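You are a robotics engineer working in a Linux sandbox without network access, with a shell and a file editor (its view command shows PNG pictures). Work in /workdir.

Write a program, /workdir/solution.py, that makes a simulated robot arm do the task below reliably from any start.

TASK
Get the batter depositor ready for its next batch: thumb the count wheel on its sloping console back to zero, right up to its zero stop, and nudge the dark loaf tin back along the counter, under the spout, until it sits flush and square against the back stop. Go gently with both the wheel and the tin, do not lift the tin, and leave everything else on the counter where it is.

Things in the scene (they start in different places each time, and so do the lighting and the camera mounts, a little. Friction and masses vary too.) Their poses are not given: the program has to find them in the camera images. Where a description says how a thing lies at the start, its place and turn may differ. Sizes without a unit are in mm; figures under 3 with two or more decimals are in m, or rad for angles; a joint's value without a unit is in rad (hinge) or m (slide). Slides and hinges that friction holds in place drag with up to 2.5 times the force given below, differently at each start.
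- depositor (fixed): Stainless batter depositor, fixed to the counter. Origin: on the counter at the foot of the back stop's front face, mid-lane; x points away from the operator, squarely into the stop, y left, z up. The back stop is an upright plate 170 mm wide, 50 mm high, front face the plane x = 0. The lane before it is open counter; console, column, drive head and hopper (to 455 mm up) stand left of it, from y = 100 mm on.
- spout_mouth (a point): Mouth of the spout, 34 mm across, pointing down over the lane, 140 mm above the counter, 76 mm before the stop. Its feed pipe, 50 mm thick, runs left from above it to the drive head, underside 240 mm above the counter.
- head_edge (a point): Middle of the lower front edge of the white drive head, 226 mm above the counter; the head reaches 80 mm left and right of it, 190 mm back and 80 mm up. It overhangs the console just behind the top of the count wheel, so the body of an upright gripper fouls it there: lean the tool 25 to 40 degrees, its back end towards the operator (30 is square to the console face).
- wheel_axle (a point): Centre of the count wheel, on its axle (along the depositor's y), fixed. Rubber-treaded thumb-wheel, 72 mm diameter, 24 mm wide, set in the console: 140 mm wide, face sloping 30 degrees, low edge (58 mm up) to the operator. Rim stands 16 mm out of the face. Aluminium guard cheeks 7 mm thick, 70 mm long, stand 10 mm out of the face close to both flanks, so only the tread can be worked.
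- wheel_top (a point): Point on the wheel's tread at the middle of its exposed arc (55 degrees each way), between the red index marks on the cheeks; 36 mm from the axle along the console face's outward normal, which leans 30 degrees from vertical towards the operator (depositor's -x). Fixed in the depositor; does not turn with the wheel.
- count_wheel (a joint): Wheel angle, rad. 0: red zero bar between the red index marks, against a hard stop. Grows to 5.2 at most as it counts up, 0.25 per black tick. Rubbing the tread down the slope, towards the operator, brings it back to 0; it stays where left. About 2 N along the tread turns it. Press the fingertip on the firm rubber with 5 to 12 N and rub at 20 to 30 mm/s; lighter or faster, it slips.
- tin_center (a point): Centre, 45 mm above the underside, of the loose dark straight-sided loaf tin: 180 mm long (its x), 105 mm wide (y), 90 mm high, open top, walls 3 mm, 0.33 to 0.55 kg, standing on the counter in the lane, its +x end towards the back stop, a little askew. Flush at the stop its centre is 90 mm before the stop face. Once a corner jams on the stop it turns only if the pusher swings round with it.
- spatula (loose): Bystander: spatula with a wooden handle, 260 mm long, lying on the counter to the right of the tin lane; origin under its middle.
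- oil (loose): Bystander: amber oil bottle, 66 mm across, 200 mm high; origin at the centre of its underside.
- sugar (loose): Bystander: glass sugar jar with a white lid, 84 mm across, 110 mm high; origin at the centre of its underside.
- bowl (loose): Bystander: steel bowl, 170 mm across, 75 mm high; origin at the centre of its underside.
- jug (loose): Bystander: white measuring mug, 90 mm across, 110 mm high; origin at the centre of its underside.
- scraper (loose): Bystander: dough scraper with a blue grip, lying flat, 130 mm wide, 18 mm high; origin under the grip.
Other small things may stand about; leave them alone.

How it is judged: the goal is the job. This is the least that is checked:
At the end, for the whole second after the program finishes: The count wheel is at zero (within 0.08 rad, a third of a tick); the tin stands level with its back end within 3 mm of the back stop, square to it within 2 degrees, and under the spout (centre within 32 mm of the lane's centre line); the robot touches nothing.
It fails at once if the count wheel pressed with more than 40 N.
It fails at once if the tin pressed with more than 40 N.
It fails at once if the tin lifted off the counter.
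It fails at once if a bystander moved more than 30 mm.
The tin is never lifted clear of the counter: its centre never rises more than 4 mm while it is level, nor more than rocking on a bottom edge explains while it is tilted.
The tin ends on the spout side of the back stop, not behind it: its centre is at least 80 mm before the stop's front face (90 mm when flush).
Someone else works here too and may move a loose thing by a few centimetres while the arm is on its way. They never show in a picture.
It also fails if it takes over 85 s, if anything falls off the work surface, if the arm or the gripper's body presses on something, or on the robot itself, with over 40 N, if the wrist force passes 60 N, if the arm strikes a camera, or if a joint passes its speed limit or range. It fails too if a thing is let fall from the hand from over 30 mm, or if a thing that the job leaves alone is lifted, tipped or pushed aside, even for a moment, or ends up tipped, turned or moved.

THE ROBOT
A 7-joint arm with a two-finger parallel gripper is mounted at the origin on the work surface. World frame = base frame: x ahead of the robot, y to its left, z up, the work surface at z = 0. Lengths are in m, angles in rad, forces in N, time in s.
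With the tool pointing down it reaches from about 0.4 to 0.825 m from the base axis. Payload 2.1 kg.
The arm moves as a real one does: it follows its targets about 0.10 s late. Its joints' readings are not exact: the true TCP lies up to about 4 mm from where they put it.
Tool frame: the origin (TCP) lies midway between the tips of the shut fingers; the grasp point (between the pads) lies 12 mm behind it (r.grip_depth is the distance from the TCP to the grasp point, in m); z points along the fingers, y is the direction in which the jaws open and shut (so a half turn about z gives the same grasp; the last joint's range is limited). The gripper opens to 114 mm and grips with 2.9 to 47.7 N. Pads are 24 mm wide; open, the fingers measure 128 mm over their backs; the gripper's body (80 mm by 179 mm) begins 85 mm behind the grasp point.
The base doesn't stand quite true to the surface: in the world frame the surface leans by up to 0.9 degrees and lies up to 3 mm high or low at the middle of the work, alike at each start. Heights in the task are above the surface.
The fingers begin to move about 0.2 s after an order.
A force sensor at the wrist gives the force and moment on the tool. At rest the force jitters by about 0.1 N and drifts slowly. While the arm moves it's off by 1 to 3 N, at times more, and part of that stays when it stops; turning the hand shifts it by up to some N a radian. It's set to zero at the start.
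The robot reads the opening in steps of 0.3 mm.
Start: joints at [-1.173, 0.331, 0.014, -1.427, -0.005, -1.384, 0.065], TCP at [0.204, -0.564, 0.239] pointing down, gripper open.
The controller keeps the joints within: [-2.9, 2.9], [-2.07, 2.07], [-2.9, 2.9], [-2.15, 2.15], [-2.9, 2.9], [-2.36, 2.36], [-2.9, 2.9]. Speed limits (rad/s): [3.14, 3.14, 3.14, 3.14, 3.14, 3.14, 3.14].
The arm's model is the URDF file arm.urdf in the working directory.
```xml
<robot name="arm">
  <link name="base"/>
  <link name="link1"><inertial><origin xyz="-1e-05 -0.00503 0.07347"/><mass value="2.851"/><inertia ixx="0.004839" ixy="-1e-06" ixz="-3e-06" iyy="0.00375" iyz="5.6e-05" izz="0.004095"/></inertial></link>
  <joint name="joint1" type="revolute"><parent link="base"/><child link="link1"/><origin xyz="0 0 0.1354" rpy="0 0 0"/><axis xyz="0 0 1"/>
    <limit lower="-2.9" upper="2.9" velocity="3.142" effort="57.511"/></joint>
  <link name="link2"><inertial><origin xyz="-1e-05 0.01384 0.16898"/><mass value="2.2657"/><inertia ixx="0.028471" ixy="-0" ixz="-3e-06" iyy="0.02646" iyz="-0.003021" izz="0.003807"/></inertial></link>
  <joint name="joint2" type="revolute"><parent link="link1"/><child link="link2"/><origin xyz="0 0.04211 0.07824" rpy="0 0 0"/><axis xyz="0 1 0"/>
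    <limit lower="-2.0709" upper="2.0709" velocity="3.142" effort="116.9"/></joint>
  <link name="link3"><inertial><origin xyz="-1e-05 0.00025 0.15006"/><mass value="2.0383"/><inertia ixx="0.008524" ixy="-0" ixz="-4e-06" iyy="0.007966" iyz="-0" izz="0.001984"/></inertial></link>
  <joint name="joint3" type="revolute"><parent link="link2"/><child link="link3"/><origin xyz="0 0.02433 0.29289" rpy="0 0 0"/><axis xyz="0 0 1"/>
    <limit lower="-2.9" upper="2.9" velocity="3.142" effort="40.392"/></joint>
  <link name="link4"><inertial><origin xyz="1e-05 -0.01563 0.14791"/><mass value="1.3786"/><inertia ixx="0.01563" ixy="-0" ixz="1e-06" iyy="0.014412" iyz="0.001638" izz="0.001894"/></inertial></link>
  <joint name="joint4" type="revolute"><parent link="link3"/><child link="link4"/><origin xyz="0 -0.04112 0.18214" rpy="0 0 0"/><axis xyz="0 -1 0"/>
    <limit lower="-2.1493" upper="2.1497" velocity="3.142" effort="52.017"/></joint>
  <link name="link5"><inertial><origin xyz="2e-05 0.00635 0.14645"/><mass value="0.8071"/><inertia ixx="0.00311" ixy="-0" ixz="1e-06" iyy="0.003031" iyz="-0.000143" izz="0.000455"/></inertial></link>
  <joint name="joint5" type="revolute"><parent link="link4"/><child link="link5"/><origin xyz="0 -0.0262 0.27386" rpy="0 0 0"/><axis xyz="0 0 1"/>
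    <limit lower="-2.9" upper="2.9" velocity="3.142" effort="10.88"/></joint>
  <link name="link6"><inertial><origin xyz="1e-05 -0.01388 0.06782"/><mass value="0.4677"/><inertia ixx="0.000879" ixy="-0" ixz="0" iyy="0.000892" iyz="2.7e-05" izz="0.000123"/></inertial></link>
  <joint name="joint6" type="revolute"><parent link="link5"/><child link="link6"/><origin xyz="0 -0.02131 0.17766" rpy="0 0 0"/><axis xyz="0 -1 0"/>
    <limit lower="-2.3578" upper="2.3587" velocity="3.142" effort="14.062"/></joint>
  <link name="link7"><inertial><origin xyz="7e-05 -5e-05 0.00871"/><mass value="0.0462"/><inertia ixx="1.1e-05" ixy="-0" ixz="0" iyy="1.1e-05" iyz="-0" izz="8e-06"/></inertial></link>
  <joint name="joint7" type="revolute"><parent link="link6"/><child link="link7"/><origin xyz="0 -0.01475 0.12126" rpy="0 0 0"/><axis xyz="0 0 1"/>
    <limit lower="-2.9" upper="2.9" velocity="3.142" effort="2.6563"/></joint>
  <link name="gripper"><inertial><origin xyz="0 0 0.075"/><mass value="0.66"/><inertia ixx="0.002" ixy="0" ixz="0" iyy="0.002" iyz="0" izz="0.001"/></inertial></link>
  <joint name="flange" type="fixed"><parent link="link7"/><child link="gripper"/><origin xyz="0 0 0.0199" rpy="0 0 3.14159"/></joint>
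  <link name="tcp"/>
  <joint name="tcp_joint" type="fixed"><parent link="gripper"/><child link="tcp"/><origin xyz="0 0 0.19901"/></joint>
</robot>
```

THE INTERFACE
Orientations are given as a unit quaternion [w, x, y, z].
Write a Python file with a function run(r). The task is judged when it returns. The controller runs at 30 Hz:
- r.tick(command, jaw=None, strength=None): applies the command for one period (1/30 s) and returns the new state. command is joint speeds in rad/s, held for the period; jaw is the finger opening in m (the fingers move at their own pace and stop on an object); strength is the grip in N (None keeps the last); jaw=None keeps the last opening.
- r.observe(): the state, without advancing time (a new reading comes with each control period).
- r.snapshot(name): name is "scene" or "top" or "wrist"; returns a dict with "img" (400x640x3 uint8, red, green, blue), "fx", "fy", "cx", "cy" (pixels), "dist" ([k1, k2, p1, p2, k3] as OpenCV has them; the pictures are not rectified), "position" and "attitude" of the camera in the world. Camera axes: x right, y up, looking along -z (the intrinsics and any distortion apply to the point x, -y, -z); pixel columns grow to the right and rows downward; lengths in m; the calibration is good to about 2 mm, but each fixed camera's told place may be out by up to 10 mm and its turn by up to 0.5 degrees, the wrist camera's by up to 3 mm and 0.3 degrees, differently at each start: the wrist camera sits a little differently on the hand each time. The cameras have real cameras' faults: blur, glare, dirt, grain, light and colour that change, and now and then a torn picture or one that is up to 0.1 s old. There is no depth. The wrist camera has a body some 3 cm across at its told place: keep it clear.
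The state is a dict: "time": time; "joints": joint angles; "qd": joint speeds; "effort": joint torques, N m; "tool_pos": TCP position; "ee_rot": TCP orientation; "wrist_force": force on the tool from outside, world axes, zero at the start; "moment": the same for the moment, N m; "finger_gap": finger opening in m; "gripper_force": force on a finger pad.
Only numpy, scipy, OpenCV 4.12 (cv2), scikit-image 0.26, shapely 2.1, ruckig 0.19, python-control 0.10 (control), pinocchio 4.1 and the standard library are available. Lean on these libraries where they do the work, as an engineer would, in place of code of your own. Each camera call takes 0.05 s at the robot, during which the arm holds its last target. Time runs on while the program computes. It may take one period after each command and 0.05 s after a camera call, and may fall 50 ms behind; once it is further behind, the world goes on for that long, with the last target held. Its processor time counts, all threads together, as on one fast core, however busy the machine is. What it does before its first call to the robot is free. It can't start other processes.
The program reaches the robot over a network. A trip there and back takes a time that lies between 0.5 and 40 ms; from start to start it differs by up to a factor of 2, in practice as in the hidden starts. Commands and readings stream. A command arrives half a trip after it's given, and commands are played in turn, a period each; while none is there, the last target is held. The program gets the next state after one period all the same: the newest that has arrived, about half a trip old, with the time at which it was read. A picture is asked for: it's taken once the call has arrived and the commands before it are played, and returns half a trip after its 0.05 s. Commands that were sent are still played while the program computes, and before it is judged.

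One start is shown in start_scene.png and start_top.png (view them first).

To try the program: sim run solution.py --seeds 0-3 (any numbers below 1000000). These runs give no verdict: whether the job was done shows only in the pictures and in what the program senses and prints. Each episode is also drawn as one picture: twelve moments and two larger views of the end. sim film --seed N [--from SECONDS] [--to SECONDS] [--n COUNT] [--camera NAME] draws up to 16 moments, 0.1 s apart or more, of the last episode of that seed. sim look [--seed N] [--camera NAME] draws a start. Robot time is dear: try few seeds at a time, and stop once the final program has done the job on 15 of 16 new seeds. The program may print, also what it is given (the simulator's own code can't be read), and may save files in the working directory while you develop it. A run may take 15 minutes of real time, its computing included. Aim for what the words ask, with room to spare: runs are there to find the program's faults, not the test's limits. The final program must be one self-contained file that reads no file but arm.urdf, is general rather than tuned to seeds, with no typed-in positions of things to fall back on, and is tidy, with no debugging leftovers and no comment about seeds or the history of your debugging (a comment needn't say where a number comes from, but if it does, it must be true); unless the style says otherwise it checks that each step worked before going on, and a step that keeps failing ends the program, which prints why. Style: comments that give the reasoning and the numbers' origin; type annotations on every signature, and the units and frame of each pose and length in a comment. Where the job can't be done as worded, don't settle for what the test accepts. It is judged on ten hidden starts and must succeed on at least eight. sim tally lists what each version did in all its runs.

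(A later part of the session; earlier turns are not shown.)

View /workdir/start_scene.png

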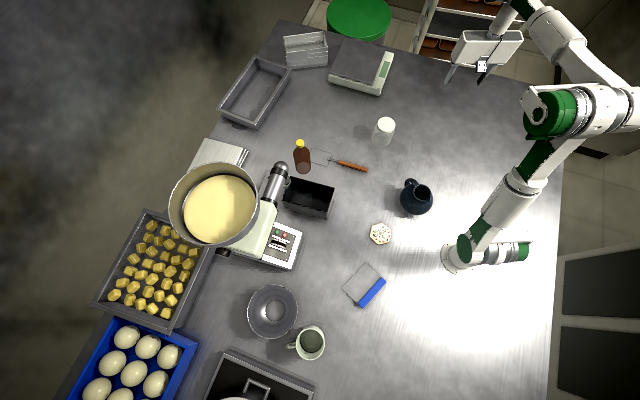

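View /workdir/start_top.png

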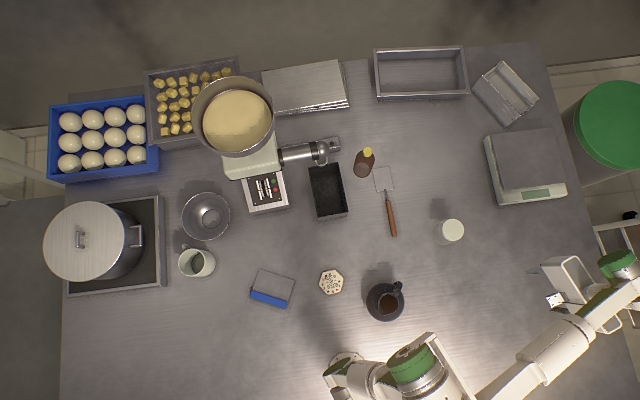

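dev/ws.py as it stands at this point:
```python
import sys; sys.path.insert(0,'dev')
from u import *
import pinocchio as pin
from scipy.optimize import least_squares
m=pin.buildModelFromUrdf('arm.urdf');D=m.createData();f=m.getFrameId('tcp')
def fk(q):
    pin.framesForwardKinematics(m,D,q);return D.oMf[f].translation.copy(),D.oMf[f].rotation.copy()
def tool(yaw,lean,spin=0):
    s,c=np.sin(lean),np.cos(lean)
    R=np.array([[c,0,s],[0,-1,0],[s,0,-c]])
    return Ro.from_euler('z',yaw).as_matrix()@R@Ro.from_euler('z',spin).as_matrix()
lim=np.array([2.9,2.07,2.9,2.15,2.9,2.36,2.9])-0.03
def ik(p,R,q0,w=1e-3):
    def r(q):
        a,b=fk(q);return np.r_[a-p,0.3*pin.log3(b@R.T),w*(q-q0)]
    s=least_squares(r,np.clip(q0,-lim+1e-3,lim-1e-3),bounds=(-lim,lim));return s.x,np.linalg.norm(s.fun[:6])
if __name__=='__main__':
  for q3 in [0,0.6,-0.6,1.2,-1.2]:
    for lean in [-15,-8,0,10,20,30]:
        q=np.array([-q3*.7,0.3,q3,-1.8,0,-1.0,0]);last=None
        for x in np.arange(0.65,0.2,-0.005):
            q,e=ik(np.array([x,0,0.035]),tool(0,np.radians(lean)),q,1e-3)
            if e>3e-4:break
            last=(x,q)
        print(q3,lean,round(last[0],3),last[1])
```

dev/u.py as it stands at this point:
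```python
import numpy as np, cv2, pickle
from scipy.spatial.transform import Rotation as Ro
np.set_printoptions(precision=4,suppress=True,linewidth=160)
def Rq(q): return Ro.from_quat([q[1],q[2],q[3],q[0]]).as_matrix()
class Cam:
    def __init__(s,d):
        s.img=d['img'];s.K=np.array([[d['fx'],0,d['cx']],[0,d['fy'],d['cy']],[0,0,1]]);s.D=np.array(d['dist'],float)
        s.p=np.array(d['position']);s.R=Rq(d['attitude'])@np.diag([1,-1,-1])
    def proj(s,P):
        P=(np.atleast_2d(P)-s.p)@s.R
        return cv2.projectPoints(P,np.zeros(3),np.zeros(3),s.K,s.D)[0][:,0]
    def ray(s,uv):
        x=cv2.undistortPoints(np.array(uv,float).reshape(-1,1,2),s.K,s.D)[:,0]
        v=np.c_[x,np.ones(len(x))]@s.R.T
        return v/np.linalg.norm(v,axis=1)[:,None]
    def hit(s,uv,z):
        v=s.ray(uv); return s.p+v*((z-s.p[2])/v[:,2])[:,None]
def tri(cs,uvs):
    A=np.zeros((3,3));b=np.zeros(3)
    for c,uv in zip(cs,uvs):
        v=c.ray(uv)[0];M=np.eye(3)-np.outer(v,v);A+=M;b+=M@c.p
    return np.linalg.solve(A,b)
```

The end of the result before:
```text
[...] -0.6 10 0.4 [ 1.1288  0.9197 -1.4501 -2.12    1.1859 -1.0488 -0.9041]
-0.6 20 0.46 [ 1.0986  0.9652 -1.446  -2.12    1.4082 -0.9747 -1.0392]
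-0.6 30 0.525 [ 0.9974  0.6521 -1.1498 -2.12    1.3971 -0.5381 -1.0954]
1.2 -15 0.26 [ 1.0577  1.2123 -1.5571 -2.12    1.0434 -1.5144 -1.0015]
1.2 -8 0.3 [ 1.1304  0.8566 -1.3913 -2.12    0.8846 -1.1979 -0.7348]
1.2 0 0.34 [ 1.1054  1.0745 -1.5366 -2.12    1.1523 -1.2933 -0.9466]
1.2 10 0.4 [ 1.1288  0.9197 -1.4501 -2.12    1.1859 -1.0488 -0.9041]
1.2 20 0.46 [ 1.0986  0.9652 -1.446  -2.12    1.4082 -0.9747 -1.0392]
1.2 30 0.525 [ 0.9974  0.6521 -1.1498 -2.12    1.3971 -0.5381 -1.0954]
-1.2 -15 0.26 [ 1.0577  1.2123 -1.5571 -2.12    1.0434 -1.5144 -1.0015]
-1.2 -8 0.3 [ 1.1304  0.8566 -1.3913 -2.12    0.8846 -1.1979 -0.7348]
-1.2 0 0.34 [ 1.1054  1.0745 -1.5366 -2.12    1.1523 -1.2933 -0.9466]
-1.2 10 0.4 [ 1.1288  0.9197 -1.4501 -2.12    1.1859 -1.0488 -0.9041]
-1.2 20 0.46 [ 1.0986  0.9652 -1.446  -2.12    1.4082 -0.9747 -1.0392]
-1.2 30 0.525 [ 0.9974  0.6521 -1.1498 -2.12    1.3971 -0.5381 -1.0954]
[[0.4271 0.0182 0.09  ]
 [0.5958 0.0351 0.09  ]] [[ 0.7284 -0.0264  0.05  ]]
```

```bash
cd /workdir; cat > dev/ws2.py <<'E'
from ws import *
def ik3(p,R,q0,q3):
    def r(q):
        a,b=fk(q);return np.r_[a-p,0.3*pin.log3(b@R.T),q[2]-q3]
    s=least_squares(r,np.clip(q0,-lim+1e-3,lim-1e-3),bounds=(-lim,lim));return s.x,np.linalg.norm(s.fun[:6])
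for q3 in [0,-0.5,-0.8,-1.1,-1.4]:
    for lean in [-10,0,10,20,30]:
        q=np.array([-q3*.7,0.6,q3,-1.5,-q3*.5,-1.0,0]);last=None
        for x in np.arange(0.7,0.2,-0.005):
            q,e=ik3(np.array([x,0,0.04]),tool(0,np.radians(lean)),q,q3)
            if e>3e-4:break
            last=(x,q)
        fk(last[1])
        print(q3,lean,round(last[0],3),last[1],'elbow',D.oMi[4].translation)
E
PYTHONPATH=dev python dev/ws2.py
```

```text
Traceback (most recent call last):
  File "/workdir/dev/ws2.py", line 1, in <module>
    from ws import *
  File "/workdir/dev/ws.py", line 2, in <module>
    from u import *
  File "/workdir/dev/u.py", line 1, in <module>
    import numpy as np, cv2, pickle
ModuleNotFoundError: No module named 'cv2'
```

```bash
cd /workdir; python dev/ws2.py
```

```text
0 -10 0.37 [ 0.0862  0.199  -0.     -2.1099  0.0177 -1.0067  0.0754] elbow [0.0914 0.0333 0.6793]
0 0 0.425 [ 0.087   0.183  -0.     -2.1162  0.     -0.8424  0.087 ] elbow [0.0839 0.0327 0.6807]
0 10 0.485 [ 0.0867  0.1936 -0.     -2.1199 -0.0245 -0.6548  0.1048] elbow [0.0889 0.0331 0.6798]
0 20 0.55 [ 0.0851  0.2331 -0.     -2.1188 -0.0679 -0.4427  0.1414] elbow [0.1072 0.0346 0.6758]
0 30 0.615 [ 0.0814  0.2966 -0.     -2.12   -0.1983 -0.207   0.2647] elbow [0.1363 0.0365 0.6679]
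-0.5 -10 0.335 [ 0.5551  0.2398 -0.5    -2.1161  0.1481 -0.9947 -0.0348] elbow [0.0636 0.0752 0.6798]
-0.5 0 0.39 [ 0.5598  0.2208 -0.5    -2.12    0.1426 -0.8328 -0.0262] elbow [0.0557 0.0708 0.6815]
-0.5 10 0.455 [ 0.5533  0.2438 -0.5    -2.1101  0.1707 -0.6485 -0.0516] elbow [0.0653 0.076  0.6794]
-0.5 20 0.515 [ 0.5453  0.2821 -0.5    -2.1114  0.2462 -0.4425 -0.1192] elbow [0.0811 0.0847 0.6754]
-0.5 30 0.565 [ 0.5331  0.3303 -0.5    -2.12    0.4899 -0.23   -0.3522] elbow [0.1012 0.095  0.6694]
-0.8 -10 0.32 [ 0.8259  0.3207 -0.8    -2.1114  0.2787 -1.     -0.1425] elbow [0.0548 0.1151 0.6737]
-0.8 0 0.375 [ 0.8348  0.2954 -0.8    -2.115   0.2848 -0.8382 -0.1364] elbow [0.0459 0.107  0.6767]
-0.8 10 0.435 [ 0.8284  0.3117 -0.8    -2.1131  0.3461 -0.6588 -0.1865] elbow [0.0517 0.1122 0.6748]
-0.8 20 0.49 [ 0.8159  0.3479 -0.8    -2.12    0.4966 -0.467  -0.3211] elbow [0.0644 0.1237 0.6703]
-0.8 30 0.545 [ 0.7779  0.4155 -0.8    -2.1106  0.9139 -0.308  -0.7214] elbow [0.0908 0.1425 0.6602]
-1.1 -10 0.305 [ 1.0491  0.4931 -1.1    -2.1107  0.5021 -1.043  -0.3482] elbow [0.0545 0.1908 0.6494]
-1.1 0 0.36 [ 1.0632  0.4569 -1.1    -2.1122  0.5333 -0.8841 -0.3498] elbow [0.0441 0.1776 0.6561]
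-1.1 10 0.415 [ 1.0619  0.4596 -1.1    -2.119   0.6324 -0.7163 -0.4228] elbow [0.0449 0.1786 0.6556]
-1.1 20 0.475 [ 1.0265  0.5194 -1.1    -2.111   0.8825 -0.575  -0.6411] elbow [0.0647 0.1992 0.6442]
-1.1 30 0.53 [ 0.9749  0.5961 -1.1    -2.1096  1.3045 -0.4883 -1.0255] elbow [0.0931 0.2225 0.6273]
-1.4 -10 0.29 [ 1.1304  0.8645 -1.4    -2.1147  0.8634 -1.2351 -0.7308] elbow [0.0891 0.3285 0.5528]
-1.4 0 0.345 [ 1.1495  0.8138 -1.4    -2.1135  0.939  -1.0923 -0.7369] elbow [0.0756 0.314  0.5693]
-1.4 10 0.4 [ 1.1493  0.8088 -1.4    -2.1197  1.0795 -0.9624 -0.8148] elbow [0.0749 0.3124 0.5709]
-1.4 20 0.46 [ 1.1141  0.8648 -1.4    -2.1186  1.3186 -0.8841 -0.9797] elbow [0.0944 0.327  0.5527]
-1.4 30 0.52 [ 1.0628  0.9618 -1.4    -2.1196  1.6329 -0.87   -1.1926] elbow [0.1263 0.3491 0.5186]
```

```bash
cd /workdir; cat > dev/arm.py <<'E'
import numpy as np, cv2, pickle, time
import pinocchio as pin
from scipy.spatial.transform import Rotation as Ro
DT=1/30
def Rq(q): return Ro.from_quat([q[1],q[2],q[3],q[0]]).as_matrix()
def tool(yaw,lean):
    s,c=np.sin(lean),np.cos(lean)
    return Ro.from_euler('z',yaw).as_matrix()@np.array([[c,0,s],[0,-1,0],[s,0,-c]])
class Arm:
    def __init__(s,r):
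        s.m=pin.buildModelFromUrdf('arm.urdf');s.d=s.m.createData();s.f=s.m.getFrameId('tcp')
        s.r=r
        if r: s.s=r.observe();s.q=np.array(s.s['joints'])
        s.log=[]
    def fk(s,q):
        pin.framesForwardKinematics(s.m,s.d,q);M=s.d.oMf[s.f];return M.translation.copy(),M.rotation.copy()
    def ik(s,p,R,q):
        q=q.copy();q[2]=-1.2;fr=[0,1,3,4,5,6]
        for i in range(60):
            a,b=s.fk(q);e=np.r_[p-a,pin.log3(R@b.T)]
            if np.abs(e).max()<1e-6:break
            J=pin.computeFrameJacobian(s.m,s.d,q,s.f,pin.LOCAL_WORLD_ALIGNED)[:,fr]
            dq=np.linalg.solve(J,e);q[fr]+=dq*min(1,0.3/np.abs(dq).max())
        assert abs(q[3])<2.14,q
        return q
    def step(s,q,jaw=None):
        s.s=s.r.tick((q-s.q)/DT,jaw=jaw);s.q=q.copy();s.log.append((q.copy(),s.s))
    def movej(s,q,T,jaw=None):
        q0=s.q.copy();n=int(T/DT)
        for i in range(1,n+1):
            t=i/n;s.step(q0+(q-q0)*(10*t**3-15*t**4+6*t**5),jaw)
    def movel(s,p,R,T,jaw=None):
        p0,R0=s.fk(s.q);w=pin.log3(R@R0.T);n=int(T/DT)
        for i in range(1,n+1):
            t=i/n;t=10*t**3-15*t**4+6*t**5
            s.step(s.ik(p0+(p-p0)*t,pin.exp3(w*t)@R0,s.q),jaw)
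    def wait(s,T,jaw=None):
        for i in range(int(T/DT)):s.step(s.q,jaw)
SEEDQ=np.array([1.1,0.5,-1.2,-1.9,0.7,-0.9,-0.4])
E
cat > dev/t.py <<'E'
from arm import *
np.set_printoptions(precision=3,suppress=True)
a=Arm(None)
q0=np.array([-1.173, 0.331, 0.014, -1.427, -0.005, -1.384, 0.065])
for p,l in [([0.47,0.05,0.28],30),([0.47,0.2,0.26],30),([0.55,0.15,0.12],30),([0.44,0.0,0.2],15),([0.52,0.12,0.12],30)]:
    q=a.ik(np.array(p),tool(0,np.radians(l)),SEEDQ);print(p,q)
q=a.ik(np.array([0.47,0.05,0.28]),tool(0,np.radians(30)),SEEDQ)
for t in np.linspace(0,1,11):print(a.fk(q0+(q-q0)*t)[0])
E
python dev/t.py
```

```text
[0.47, 0.05, 0.28] [ 1.722 -0.309 -1.2   -2.083 -1.118 -0.779  1.274]
[0.47, 0.2, 0.26] [ 2.138 -0.187 -1.2   -1.958 -0.727 -1.018  1.246]
[0.55, 0.15, 0.12] [ 1.405  0.598 -1.2   -1.952  0.735 -0.531 -0.149]
[0.44, 0.0, 0.2] [ 1.671 -0.308 -1.2   -2.005 -0.5   -1.033  0.68 ]
[0.52, 0.12, 0.12] [ 1.461  0.466 -1.2   -2.05   0.544 -0.457 -0.025]
[ 0.204 -0.564  0.238]
[ 0.259 -0.527  0.259]
[ 0.309 -0.488  0.283]
[ 0.353 -0.446  0.307]
[ 0.394 -0.402  0.328]
[ 0.433 -0.355  0.342]
[ 0.47  -0.305  0.348]
[ 0.507 -0.247  0.343]
[ 0.541 -0.179  0.327]
[ 0.567 -0.098  0.299]
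[ 0.579 -0.003  0.261]
```

```bash
cd /workdir; python - <<'E'
s=open('dev/arm.py').read()
a=s.index("    def ik(");b=s.index("    def step")
s=s[:a]+'''    def ik(s,p,R,q):
        q=q.copy()
        for i in range(100):
            a,b=s.fk(q);e=np.r_[p-a,pin.log3(R@b.T)]
            J=pin.computeFrameJacobian(s.m,s.d,q,s.f,pin.LOCAL_WORLD_ALIGNED)
            g=SEEDQ-q
            JW=J.T/W[:,None]
            dq=g+JW@np.linalg.solve(J@JW,e-J@g)
            q+=dq*min(1,0.3/np.abs(dq).max())
            if np.abs(dq).max()<1e-5:break
        s.it=i
        assert i<99,q
        return q
'''+s[b:]
s=s.replace("SEEDQ=np.array([1.1,0.5,-1.2,-1.9,0.7,-0.9,-0.4])","SEEDQ=np.array([1.1,0.65,-1.2,-1.9,0.8,-0.9,-0.5]);W=np.array([.3,4,2,1,.1,.1,.1])")
open('dev/arm.py','w').write(s)
E
cat > dev/t.py <<'E'
from arm import *
np.set_printoptions(precision=3,suppress=True)
a=Arm(None)
q0=np.array([-1.173, 0.331, 0.014, -1.427, -0.005, -1.384, 0.065])
for p,l in [([0.47,0.05,0.28],30),([0.47,0.2,0.26],30),([0.55,0.15,0.12],30),([0.6,0.28,0.12],30),([0.44,0.0,0.2],15),([0.52,0.12,0.12],30),([0.37,0,0.04],0),([0.35,0,0.04],-5),([0.37,0,0.15],0),([0.48,0,0.04],18),([0.53,0,0.04],18)]:
  for yaw in [-0.35,0,0.35]:
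    q=a.ik(np.array(p),tool(yaw,np.radians(l)),SEEDQ);print(p,l,yaw,q,a.it)
q=a.ik(np.array([0.47,0.05,0.28]),tool(0,np.radians(30)),SEEDQ)
for t in np.linspace(0,1,11):print(a.fk(q0+(q-q0)*t)[0])
E
python dev/t.py
```

```text
[0.47, 0.05, 0.28] 30 -0.35 [ 1.769  0.657 -1.782 -1.896  0.532 -0.926  0.23 ] 13
[0.47, 0.05, 0.28] 30 0 [ 1.691  0.654 -1.866 -1.922  0.818 -0.971 -0.392] 17
[0.47, 0.05, 0.28] 30 0.35 [ 1.508  0.618 -1.855 -1.899  1.015 -1.127 -0.948] 17
[0.47, 0.2, 0.26] 30 -0.35 [ 1.889  0.628 -1.522 -1.798  0.301 -0.936  0.718] 8
[0.47, 0.2, 0.26] 30 0 [ 1.925  0.626 -1.652 -1.866  0.561 -0.86   0.149] 9
[0.47, 0.2, 0.26] 30 0.35 [ 1.844  0.608 -1.717 -1.885  0.845 -0.916 -0.473] 10
[0.55, 0.15, 0.12] 30 -0.35 [ 1.456  0.706 -1.199 -1.892  0.487 -0.6    0.48 ] 6
[0.55, 0.15, 0.12] 30 0 [ 1.414  0.644 -1.243 -1.945  0.826 -0.563 -0.222] 4
[0.55, 0.15, 0.12] 30 0.35 [ 1.278  0.609 -1.252 -1.946  1.124 -0.696 -0.908] 4
[0.6, 0.28, 0.12] 30 -0.35 [ 1.391  0.803 -1.038 -1.63   0.364 -0.725  0.748] 7
[0.6, 0.28, 0.12] 30 0 [ 1.383  0.745 -1.079 -1.715  0.644 -0.614  0.138] 5
[0.6, 0.28, 0.12] 30 0.35 [ 1.298  0.701 -1.093 -1.744  0.977 -0.659 -0.549] 4
[0.44, 0.0, 0.2] 15 -0.35 [ 1.428  0.597 -1.604 -1.908  0.625 -1.05  -0.015] 7
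[0.44, 0.0, 0.2] 15 0 [ 1.375  0.583 -1.623 -1.914  0.727 -1.079 -0.477] 7
[0.44, 0.0, 0.2] 15 0.35 [ 1.276  0.56  -1.598 -1.895  0.796 -1.144 -0.916] 6
[0.52, 0.12, 0.12] 30 -0.35 [ 1.525  0.681 -1.274 -1.981  0.52  -0.575  0.421] 6
[0.52, 0.12, 0.12] 30 0 [ 1.478  0.617 -1.326 -2.026  0.869 -0.555 -0.303] 5
[0.52, 0.12, 0.12] 30 0.35 [ 1.324  0.584 -1.333 -2.02   1.153 -0.708 -0.99 ] 4
[0.37, 0, 0.04] 0 -0.35 [ 1.086  0.647 -1.238 -2.071  0.755 -0.982 -0.207] 4
[0.37, 0, 0.04] 0 0 [ 1.085  0.64  -1.233 -2.072  0.747 -0.978 -0.55 ] 3
[0.37, 0, 0.04] 0 0.35 [ 1.084  0.634 -1.227 -2.072  0.74  -0.974 -0.893] 4
[0.35, 0, 0.04] -5 -0.35 [ 1.036  0.653 -1.218 -2.056  0.733 -1.066 -0.222] 4
[0.35, 0, 0.04] -5 0 [ 1.058  0.65  -1.21  -2.055  0.699 -1.052 -0.525] 3
[0.35, 0, 0.04] -5 0.35 [ 1.089  0.644 -1.208 -2.061  0.67  -1.029 -0.829] 3
[0.37, 0, 0.15] 0 -0.35 [ 1.268  0.589 -1.488 -1.942  0.631 -1.219 -0.1  ] 4
[0.37, 0, 0.15] 0 0 [ 1.27   0.581 -1.484 -1.943  0.623 -1.215 -0.442] 4
[0.37, 0, 0.15] 0 0.35 [ 1.272  0.574 -1.479 -1.943  0.615 -1.211 -0.784] 4
[0.48, 0, 0.04] 18 -0.35 [ 1.116  0.675 -1.183 -2.053  0.852 -0.653 -0.187] 3
[0.48, 0, 0.04] 18 0 [ 1.034  0.649 -1.191 -2.061  1.013 -0.71  -0.741] 4
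[0.48, 0, 0.04] 18 0.35 [ 0.915  0.646 -1.175 -2.039  1.103 -0.828 -1.23 ] 5
[0.53, 0, 0.04] 18 -0.35 [ 0.996  0.715 -1.108 -1.941  0.84  -0.683 -0.176] 4
[0.53, 0, 0.04] 18 0 [ 0.92   0.693 -1.114 -1.95   0.999 -0.738 -0.716] 4
[0.53, 0, 0.04] 18 0.35 [ 0.816  0.692 -1.1   -1.928  1.09  -0.852 -1.192] 5
[ 0.204 -0.564  0.238]
[ 0.277 -0.508  0.204]
[ 0.336 -0.446  0.177]
[ 0.381 -0.38   0.159]
[ 0.415 -0.315  0.15 ]
[ 0.44  -0.252  0.149]
[ 0.458 -0.191  0.158]
[ 0.471 -0.131  0.176]
[ 0.478 -0.071  0.203]
[ 0.478 -0.01   0.238]
[0.47 0.05 0.28]
```

```bash
cd /workdir; python - <<'E'
s=open('dev/arm.py').read()
s=s.replace("g=SEEDQ-q","g=s.ref-q").replace("s.log=[]","s.log=[];s.ref=s.q.copy() if r else SEEDQ")
s=s.replace("w=pin.log3(R@R0.T);n=int(T/DT)","w=pin.log3(R@R0.T);n=int(T/DT);r0=s.ref.copy()").replace("            s.step(s.ik(p0","            s.ref=r0+(SEEDQ-r0)*t\n            s.step(s.ik(p0")
open('dev/arm.py','w').write(s)
E
cat > dev/body.py <<'E'
def run(r):
    a=Arm(r);out=[]
    def snap(n,tag):
        d=r.snapshot(n);d['tag']=tag;d['state']=r.observe();d['q']=a.q.copy();out.append(d)
    snap('top','top');snap('scene','scene')
    a.movel(np.array([0.45,0.10,0.29]),tool(0,np.radians(30)),3.0);a.wait(0.4);snap('wrist','v0')
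    a.movel(np.array([0.45,0.20,0.22]),tool(0,np.radians(30)),1.2);a.wait(0.4);snap('wrist','v1')
    a.movel(np.array([0.46,0.0,0.22]),tool(0,np.radians(30)),1.2);a.wait(0.4);snap('wrist','v2')
    a.movel(np.array([0.52,0.10,0.26]),tool(0,np.radians(15)),1.2,jaw=0);a.wait(0.6);snap('wrist','v3')
    pickle.dump((out,a.log),open(f'dev/data/c1_{time.time():.0f}.pkl','wb'))
E
cat > dev/t.py <<'E'
from arm import *
np.set_printoptions(precision=3,suppress=True)
class F:
    def observe(s):return {'joints':np.array([-1.173, 0.331, 0.014, -1.427, -0.005, -1.384, 0.065])}
    def tick(s,c,jaw=None):s.c.append(c)
    c=[]
f=F();a=Arm(f);t=time.time()
a.movel(np.array([0.45,0.10,0.29]),tool(0,np.radians(30)),3.0);print(np.abs(f.c).max(0),a.q,time.time()-t,np.abs([l[0] for l in a.log]).max(0))
a.movel(np.array([0.45,0.20,0.22]),tool(0,np.radians(30)),1.2);print(a.q)
a.movel(np.array([0.46,0.0,0.22]),tool(0,np.radians(30)),1.2);print(a.q)
E
python dev/t.py; cat dev/arm.py dev/body.py > dev/cap1.py
```

```text
Traceback (most recent call last):
  File "/workdir/dev/t.py", line 8, in <module>
    a.movel(np.array([0.45,0.10,0.29]),tool(0,np.radians(30)),3.0);print(np.abs(f.c).max(0),a.q,time.time()-t,np.abs([l[0] for l in a.log]).max(0))
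    ~~~~~~~^^^^^^^^^^^^^^^^^^^^^^^^^^^^^^^^^^^^^^^^^^^^^^^^^^^^^^^
  File "/workdir/dev/arm.py", line 41, in movel
    s.step(s.ik(p0+(p-p0)*t,pin.exp3(w*t)@R0,s.q),jaw)
           ~~~~^^^^^^^^^^^^^^^^^^^^^^^^^^^^^^^^^^
  File "/workdir/dev/arm.py", line 28, in ik
    assert i<99,q
           ^^^^
AssertionError: [-0.021 -0.29  -0.389 -1.995 -0.085 -1.133  0.212]
```

```bash
cd /workdir; python - <<'E'
s=open('dev/arm.py').read()
a=s.index("    def ik(");b=s.index("    def step")
s=s[:a]+'''    def ik(s,p,R,q,pace=1.0):
        q=q.copy()
        g=(SEEDQ-q)*2.0*DT*pace
        for i in range(20):
            a,b=s.fk(q);e=np.r_[p-a,pin.log3(R@b.T)]
            if i and np.abs(e).max()<1e-6:break
            J=pin.computeFrameJacobian(s.m,s.d,q,s.f,pin.LOCAL_WORLD_ALIGNED)
            JW=J.T/W[:,None]
            q+=g+JW@np.linalg.solve(J@JW,e-J@g);g=g*0
        assert i<19,q
        return q
'''+s[b:]
s=s.replace("t=i/n;t=10*t**3-15*t**4+6*t**5\n            s.ref=r0+(SEEDQ-r0)*t","t=i/n;pace=16*t*t*(1-t)**2;t=10*t**3-15*t**4+6*t**5").replace("@R0,s.q),jaw","@R0,s.q,pace),jaw")
open('dev/arm.py','w').write(s)
E
python dev/t.py; cat dev/arm.py dev/body.py > dev/cap1.py
```

```text
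[4.579 4.17  4.461 0.963 4.846 0.372 5.148] [ 1.134 -0.326 -0.485 -2.047 -0.543 -1.007  0.846] 0.007671833038330078 [1.173 0.444 1.172 2.091 0.543 1.384 0.846]
[ 1.565 -0.114 -0.739 -2.072 -0.605 -0.867  1.147]
[ 0.993 -0.325 -0.646 -2.17  -0.511 -0.783  0.608]
```

```bash
cd /workdir; python - <<'E'
s=open('dev/arm.py').read()
s=s.replace("t=i/n;s.step(q0+(q-q0)*(10*t**3-15*t**4+6*t**5),jaw)","t=i/n;t=10*t**3-15*t**4+6*t**5;s.step(q0+(q-q0)*t+np.array([0,-0.35,0,0,0,0,0])*4*t*(1-t),jaw)")
s=s.replace("    def step","""    def solve(s,p,R):
        q=SEEDQ.copy();p0,R0=s.fk(q);w=pin.log3(R@R0.T)
        for t in np.linspace(0,1,40):q=s.ik(p0+(p-p0)*t,pin.exp3(w*t)@R0,q,4)
        return q
    def step""")
open('dev/arm.py','w').write(s)
for f in ['dev/t.py','dev/body.py']:
    s=open(f).read()
    s=s.replace("a.movel(np.array([0.45,0.10,0.29]),tool(0,np.radians(30)),3.0)","a.movej(a.solve(np.array([0.45,0.10,0.29]),tool(0,np.radians(30))),3.0)")
    open(f,'w').write(s)
E
cat >> dev/t.py <<'E'
print(np.abs(f.c).max(0))
for l in a.log[:90:5]:print(a.fk(l[0])[0],a.fk(l[0])[1][:,2],a.d.oMi[4].translation)
E
python dev/t.py; cat dev/arm.py dev/body.py > dev/cap1.py
```

```text
[1.907 0.571 1.194 0.309 0.458 0.257 0.161] [ 1.879  0.671 -1.897 -1.922  0.729 -0.972 -0.193] 0.0069828033447265625 [1.879 0.671 1.897 1.922 0.729 1.384 0.193]
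[ 1.952  0.689 -1.652 -1.958  0.664 -0.803  0.094]
[ 1.582  0.622 -1.808 -2.047  0.92  -0.861 -0.598]
[1.907 0.571 1.194 0.309 0.486 0.273 1.177]
[ 0.204 -0.564  0.238] [-0.  0. -1.] [ 0.083 -0.133  0.663]
[ 0.206 -0.563  0.24 ] [ 0.001 -0.002 -1.   ] [ 0.084 -0.131  0.663]
[ 0.216 -0.556  0.245] [ 0.007 -0.012 -1.   ] [ 0.086 -0.122  0.665]
[ 0.238 -0.54   0.256] [ 0.023 -0.032 -0.999] [ 0.089 -0.102  0.67 ]
[ 0.271 -0.512  0.271] [ 0.055 -0.057 -0.997] [ 0.089 -0.072  0.675]
[ 0.312 -0.47   0.286] [ 0.106 -0.075 -0.991] [ 0.082 -0.036  0.681]
[ 0.354 -0.417  0.297] [ 0.172 -0.072 -0.982] [ 0.067 -0.002  0.685]
[ 0.394 -0.354  0.297] [ 0.237 -0.038 -0.971] [0.047 0.023 0.687]
[ 0.428 -0.285  0.287] [ 0.28   0.017 -0.96 ] [0.03  0.041 0.688]
[ 0.454 -0.214  0.268] [ 0.293  0.071 -0.954] [0.02  0.057 0.688]
[ 0.469 -0.145  0.249] [ 0.286  0.1   -0.953] [0.014 0.08  0.686]
[ 0.475 -0.082  0.237] [ 0.284  0.093 -0.954] [0.002 0.115 0.68 ]
[ 0.474 -0.028  0.236] [ 0.305  0.063 -0.95 ] [-0.023  0.153  0.669]
[0.47  0.018 0.246] [ 0.352  0.031 -0.936] [-0.059  0.187  0.654]
[0.463 0.054 0.261] [ 0.408  0.009 -0.913] [-0.097  0.21   0.637]
[0.457 0.079 0.276] [ 0.457  0.001 -0.89 ] [-0.128  0.222  0.623]
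[0.452 0.094 0.286] [ 0.487 -0.    -0.873] [-0.148  0.226  0.614]
[0.45  0.099 0.29 ] [ 0.499 -0.    -0.867] [-0.155  0.228  0.61 ]
```

```bash
cd /workdir; sed -i 's/0,-0.35,0,0/0,-0.45,0,0/' dev/arm.py; cat dev/arm.py dev/body.py > dev/cap1.py; sim run dev/cap1.py --seeds 1-3; cat > dev/show.py <<'E'
import sys,glob;from u import *
fs=sorted(glob.glob('dev/data/c1*'))
for k,f in enumerate(fs):
    o,l=pickle.load(open(f,'rb'))
    ims=[d['img'] for d in o[2:]]
    cv2.imwrite(f'/tmp/w{k}.png',np.vstack([np.hstack(ims[:2]),np.hstack(ims[2:])])[...,::-1])
E
python dev/show.py
```

View /tmp/w0.png

View /tmp/w1.png

View /tmp/w2.png

```text
seed 1: ran (10.01 s)
  peaks (forces smoothed over 0.04 s; joint_speed as a share of its limit): {'wrist_N': 0.78, 'joint_speed': 0.61}
seed 2: ran (10.01 s)
  peaks (forces smoothed over 0.04 s; joint_speed as a share of its limit): {'wrist_N': 0.78, 'joint_speed': 0.61}
seed 3: ran (10.02 s)
  peaks (forces smoothed over 0.04 s; joint_speed as a share of its limit): {'wrist_N': 0.78, 'joint_speed': 0.61}
seed 1 drawn, picture: /workdir/pics/film_4_1.png
seed 2 drawn, picture: /workdir/pics/film_4_2.png
seed 3 drawn, picture: /workdir/pics/film_4_3.png
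3 run
```

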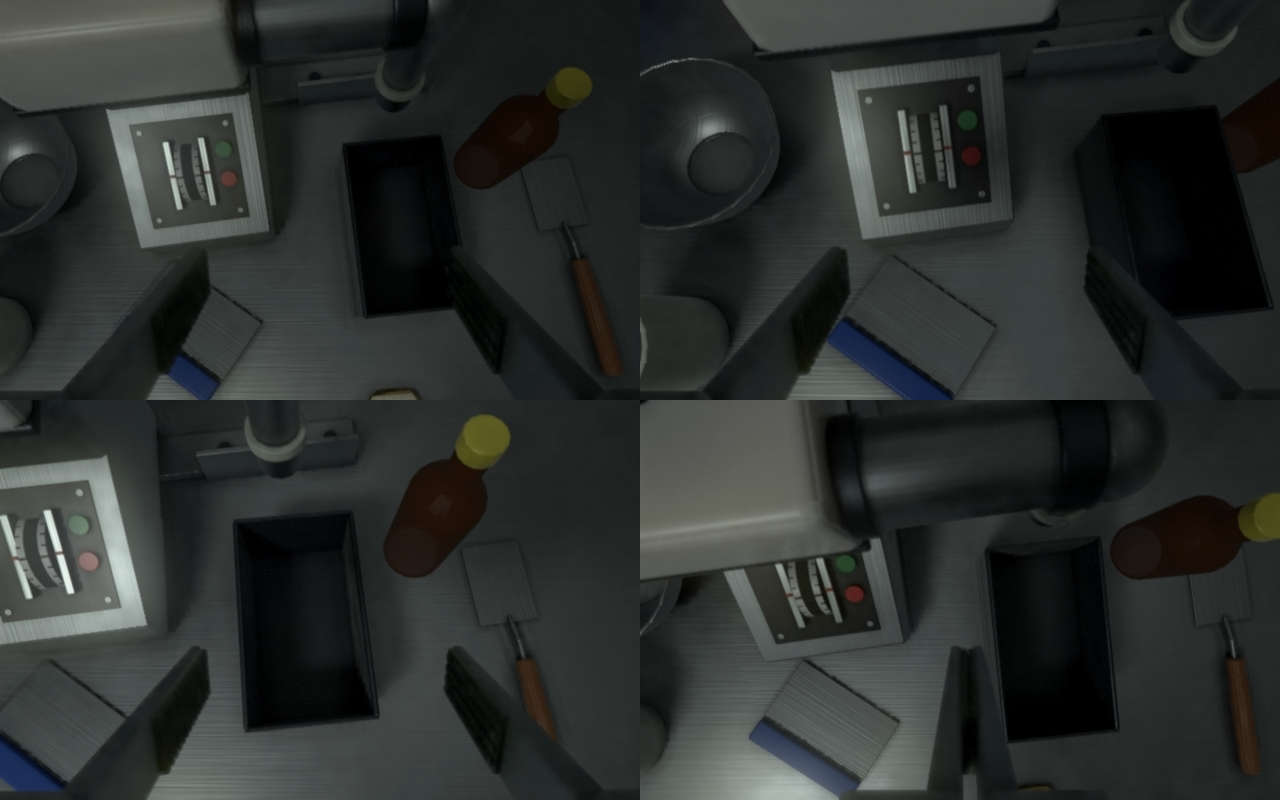

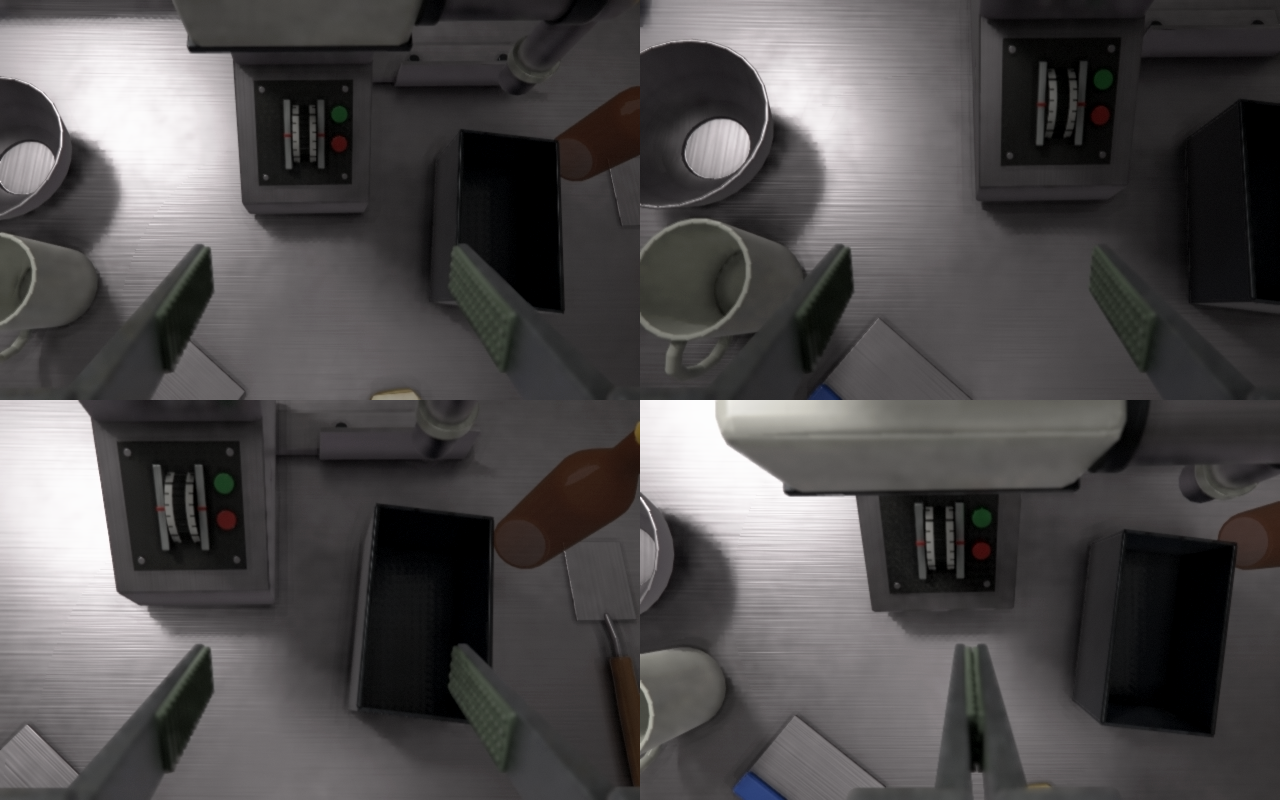

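```text
The path /tmp/w2.png does not exist. Please provide a valid path.
```

```bash
cd /workdir; sed -i 's/{time.time():.0f}/{time.time():.0f}_{int(out[0]["img"].sum())%997}/' dev/body.py; cat > dev/t.py <<'E'
import sys,glob;from u import *
fs=sorted(glob.glob('dev/data/c1*'))
def g(i):return (255*(i/255.)**0.6).astype(np.uint8)
o,l=pickle.load(open(fs[0],'rb'))
a=cv2.resize(g(o[3]['img'])[40:260,170:390],None,fx=4,fy=4,interpolation=cv2.INTER_CUBIC)
o2,l=pickle.load(open(fs[1],'rb'))
b=cv2.resize(g(o2[3]['img'])[0:220,310:530],None,fx=4,fy=4,interpolation=cv2.INTER_CUBIC)
cv2.imwrite('/tmp/a.png',np.hstack([a,b])[...,::-1])
a=cv2.resize(g(o[4]['img'])[0:130,130:430],None,fx=4,fy=4,interpolation=cv2.INTER_CUBIC)
b=cv2.resize(g(o2[4]['img'])[0:130,230:530],None,fx=4,fy=4,interpolation=cv2.INTER_CUBIC)
cv2.imwrite('/tmp/b.png',np.vstack([a,b])[...,::-1])
for oo in (o,o2):
  for d in oo[2:]:
    c=Cam(d);s=d['state'];R=Rq(s['ee_rot']);print(R.T@(c.p-s['tool_pos']),Ro.from_matrix(R.T@c.R).as_rotvec(),s['joints']-d['q'],s['wrist_force'],s['moment'])
E
python dev/t.py
```

View /tmp/a.png

View /tmp/b.png

```text
[ 0.0838 -0.0038 -0.1784] [-0.2257 -0.225   1.5587] [ 0.001  -0.0002 -0.0033  0.0002 -0.0045  0.0002 -0.001 ] [-0.3009  3.8057  1.1496] [-0.0099  0.2478  0.07  ]
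[ 0.0838 -0.0038 -0.1785] [-0.2256 -0.2249  1.5589] [ 0.0017  0.0001 -0.0034  0.0001 -0.0045  0.0005  0.0002] [-0.245   3.7634  1.5696] [-0.0077  0.2458  0.0593]
[ 0.0835 -0.0036 -0.1783] [-0.2269 -0.2247  1.5585] [ 0.0015  0.0002 -0.0028 -0.0009 -0.0044  0.0005 -0.0021] [-0.2566  4.5893  1.0202] [0.0015 0.2557 0.0767]
[ 0.0838 -0.0038 -0.1784] [-0.2256 -0.2249  1.5589] [ 0.0005 -0.     -0.0034  0.0001 -0.0043  0.0004 -0.0002] [0.3959 3.6154 0.8521] [0.0136 0.119  0.0663]
[ 0.0838 -0.0038 -0.1784] [-0.2257 -0.225   1.5587] [ 0.001  -0.0002 -0.0033  0.0002 -0.0045  0.0001 -0.0011] [-1.0908 -0.1875 -0.5385] [ 0.0101  0.2923 -0.0049]
[ 0.0838 -0.0038 -0.1785] [-0.2255 -0.2249  1.5589] [ 0.0017  0.0001 -0.0034  0.0001 -0.0044  0.0005  0.0002] [-1.4149  0.0111 -0.6091] [ 0.0033  0.2906 -0.0042]
[ 0.0836 -0.0036 -0.1783] [-0.2269 -0.2247  1.5585] [ 0.0015  0.0002 -0.0028 -0.0009 -0.0044  0.0005 -0.0021] [-1.4384  0.5722 -0.9048] [0.0207 0.297  0.0116]
[ 0.0838 -0.0038 -0.1784] [-0.2256 -0.2249  1.5589] [ 0.0005 -0.     -0.0033  0.0001 -0.0043  0.0004 -0.0002] [-1.4747  0.005  -0.7199] [ 0.0153  0.1533 -0.0048]
```

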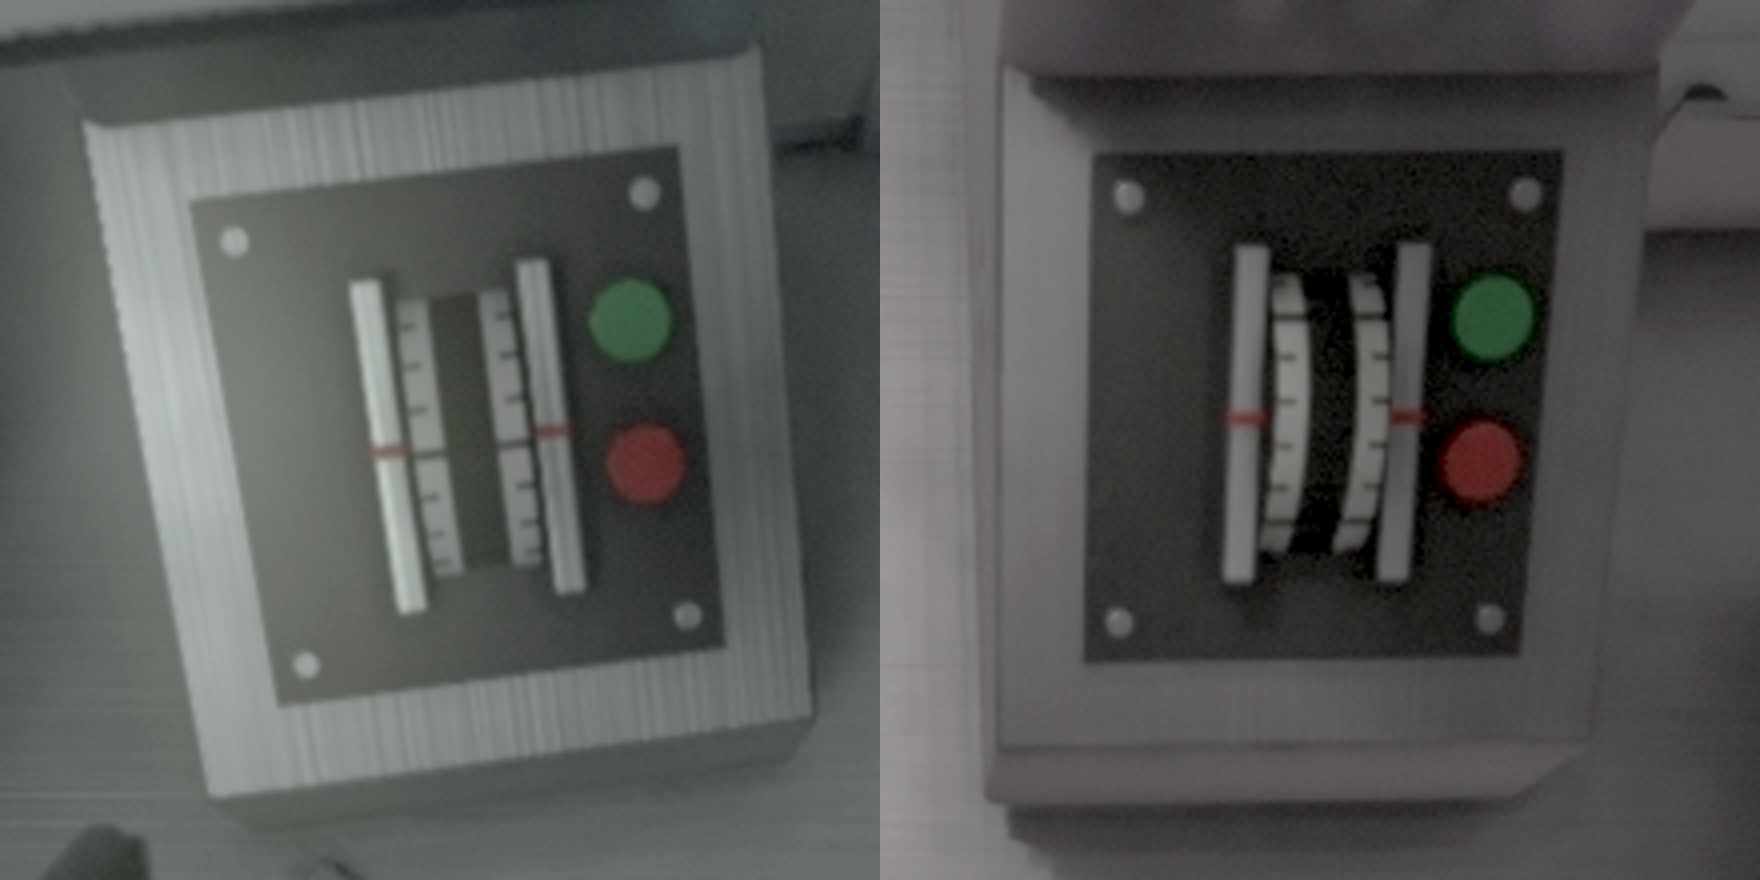

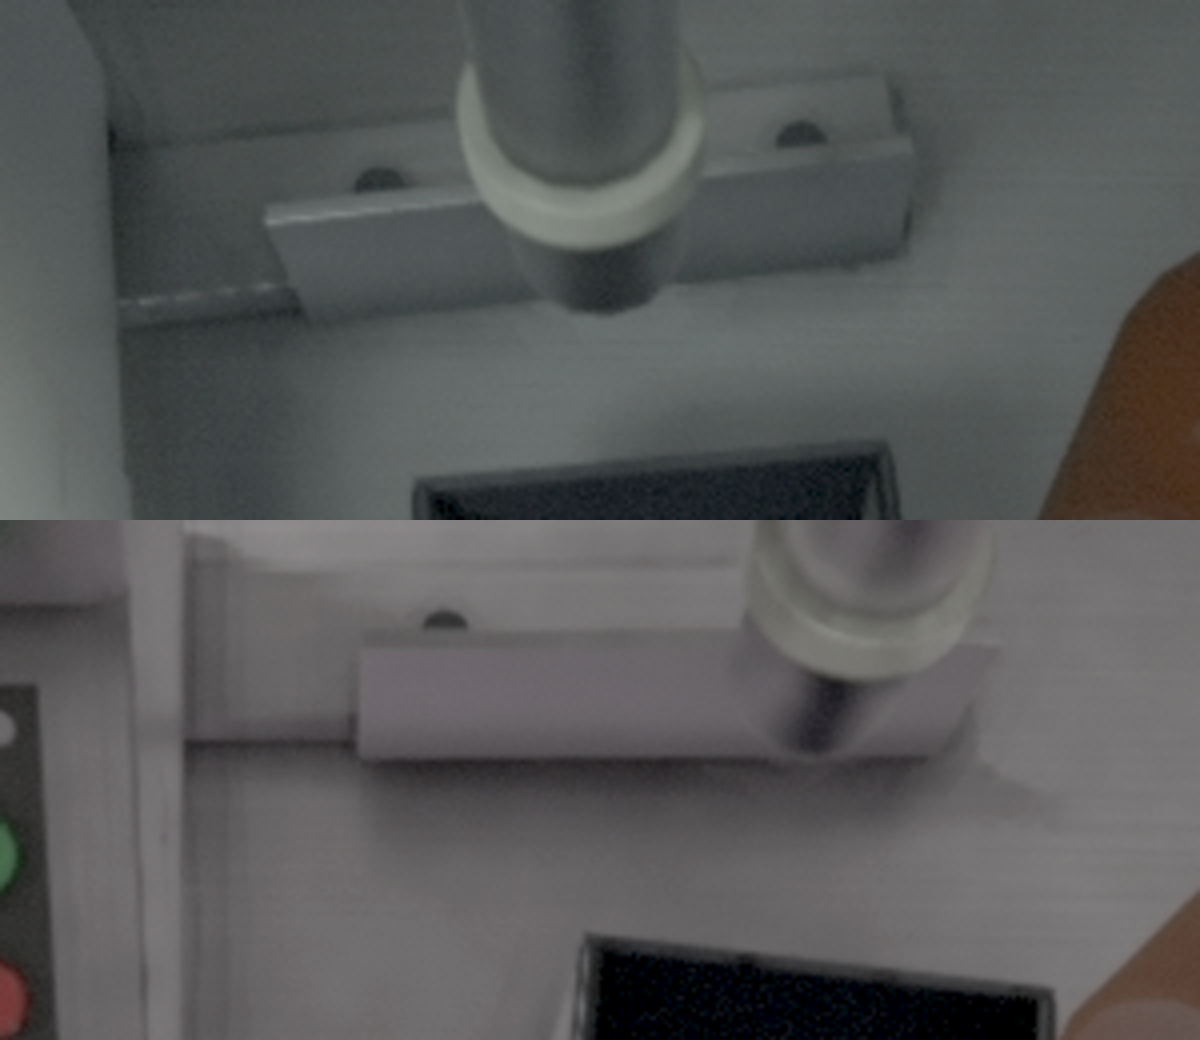

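```bash
cd /workdir; cat > dev/t.py <<'E'
import sys,glob;from u import *
fs=sorted(glob.glob('dev/data/c1*'))
def g(i):return (255*(i/255.)**0.6).astype(np.uint8)
def blob(c,uv,ch):
    im=c.img.astype(float);s=im[...,ch]-im[...,1-ch];u,v=map(int,uv);w=s[v-14:v+15,u-14:u+15];m=w>0.5*w[12:17,12:17].mean()
    n,l=cv2.connectedComponents(m.astype(np.uint8));y,x=np.nonzero(l==l[14,14]);return [x.mean()+u-14,y.mean()+v-14]
G=[[(223,148),(327,119),(79,124)],[(339,114),(463,78),(223,82)]]
Rr=[[(229,179),(331,156),(89,161)],[(339,144),(460,115),(226,120)]]
outs=[]
for k in range(2):
    o,l=pickle.load(open(fs[k],'rb'));cs=[Cam(d) for d in o[2:5]]
    pg=tri(cs,[blob(c,u,1) for c,u in zip(cs,G[k])]);pr=tri(cs,[blob(c,u,0) for c,u in zip(cs,Rr[k])])
    print(pg,pr,pg-pr,np.linalg.norm(pg-pr))
    c=cs[1]
    cor=[np.array([[191,200],[679,147],[725,646],[278,705]])/4+[170,40],(np.array([[1093,153],[1564,150],[1520,656],[1086,661]])-[880,0])/4+[310,0]][k]-0.375
    yaw=0
    for it in range(5):
        Rz=Ro.from_euler('z',yaw).as_matrix();F=Rz@Ro.from_euler('y',-np.pi/6).as_matrix();n=F[:,2]
        p0=(pg+pr)/2-0.003*n
        hit=lambda uv,h=0:(lambda v:c.p+v*(((p0+h*n-c.p)@n)/(v@n))[:,None])(c.ray(uv))
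        P=hit(cor);d=(P[0]-P[1]+P[3]-P[2]);yaw=np.arctan2(-d[0],d[1])
    marks=[np.array([[388,451],[553,431]])/4+[170,40],(np.array([[1245,417],[1408,416]])-[880,0])/4+[310,0]][k]-.375
    M=hit(marks,0.010);O=M.mean(0)-0.01*n
    print('yaw',np.degrees(yaw),'O',O);print((P-O)@F,(M-O)@F,(pg-O)@F,(pr-O)@F)
    face=[np.array([[90,128],[755,55],[810,715],[212,797]])/4+[170,40],(np.array([[1005,75],[1655,72],[1590,742],[1002,746]])-[880,0])/4+[310,0]][k]-.375
    print('face',(hit(face)-O)@F,hit(face)[:,2])
    c=cs[2]
    top=[np.array([[268,222],[912,152]])/4+[130,0],(np.array([[360,647],[1000,647]])-[0,520])/4+[230,0]][k]-.375
    bot=[np.array([[308,322],[897,257]])/4+[130,0],(np.array([[361,759],[940,757]])-[0,520])/4+[230,0]][k]-.375
    print('stop',(c.hit(top,.05)-O)@Rz,(c.hit(bot,0)-O)@Rz)
    c=cs[0]
    he=[[[22,111],[236,91]],[[189,50],[410,49]]][k]
    print('head',(c.hit(he,.226)-O)@Rz)
    t=Cam(o[0]);s=Cam(o[1])
    print(t.proj(O),s.proj(O))
E
python dev/t.py
```

```text
[0.5789 0.1963 0.1112] [0.5534 0.1929 0.0961] [0.0255 0.0035 0.0151] 0.029841961035077882
yaw 7.420747757963012 O [0.5583 0.2292 0.0983]
[[ 0.0528  0.049   0.    ]
 [ 0.0522 -0.049   0.    ]
 [-0.0529 -0.0489 -0.    ]
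 [-0.0535  0.0494 -0.    ]] [[-0.      0.0169  0.01  ]
 [ 0.     -0.0169  0.01  ]] [ 0.0204 -0.0352  0.0031] [-0.0094 -0.0354  0.0029]
face [[ 0.0684  0.0659 -0.    ]
 [ 0.068  -0.0658 -0.    ]
 [-0.0713 -0.0664 -0.    ]
 [-0.0726  0.0671 -0.    ]] [0.1325 0.1323 0.0626 0.062 ]
stop [[ 0.111  -0.1184 -0.0483]
 [ 0.1109 -0.2834 -0.0483]] [[ 0.1125 -0.1154 -0.0983]
 [ 0.1123 -0.2841 -0.0983]]
head [[ 0.0141  0.0791  0.1277]
 [ 0.0106 -0.0701  0.1277]]
[[265.207  201.7861]] [[292.4631 254.127 ]]
[0.617  0.0817 0.1102] [0.5912 0.0813 0.0952] [0.0258 0.0004 0.0151] 0.029851612248713487
yaw 0.6729195559590633 O [0.6002 0.1169 0.0972]
[[ 0.053   0.0491  0.    ]
 [ 0.0528 -0.0485 -0.    ]
 [-0.0534 -0.0495  0.    ]
 [-0.0536  0.0485 -0.    ]] [[ 0.      0.0172  0.01  ]
 [-0.     -0.0172  0.01  ]] [ 0.0207 -0.0353  0.0031] [-0.0092 -0.0355  0.0029]
face [[ 0.0679  0.0674 -0.    ]
 [ 0.0676 -0.0657 -0.    ]
 [-0.0736 -0.0674  0.    ]
 [-0.0731  0.0673 -0.    ]] [0.1312 0.131  0.0604 0.0607]
stop [[ 0.1105 -0.1167 -0.0472]
 [ 0.1096 -0.2822 -0.0472]] [[ 0.1104 -0.1172 -0.0972]
 [ 0.11   -0.2843 -0.0972]]
head [[ 0.0114  0.0798  0.1288]
 [ 0.0108 -0.0811  0.1288]]
[[300.1519 182.364 ]] [[296.9325 227.1787]]
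```

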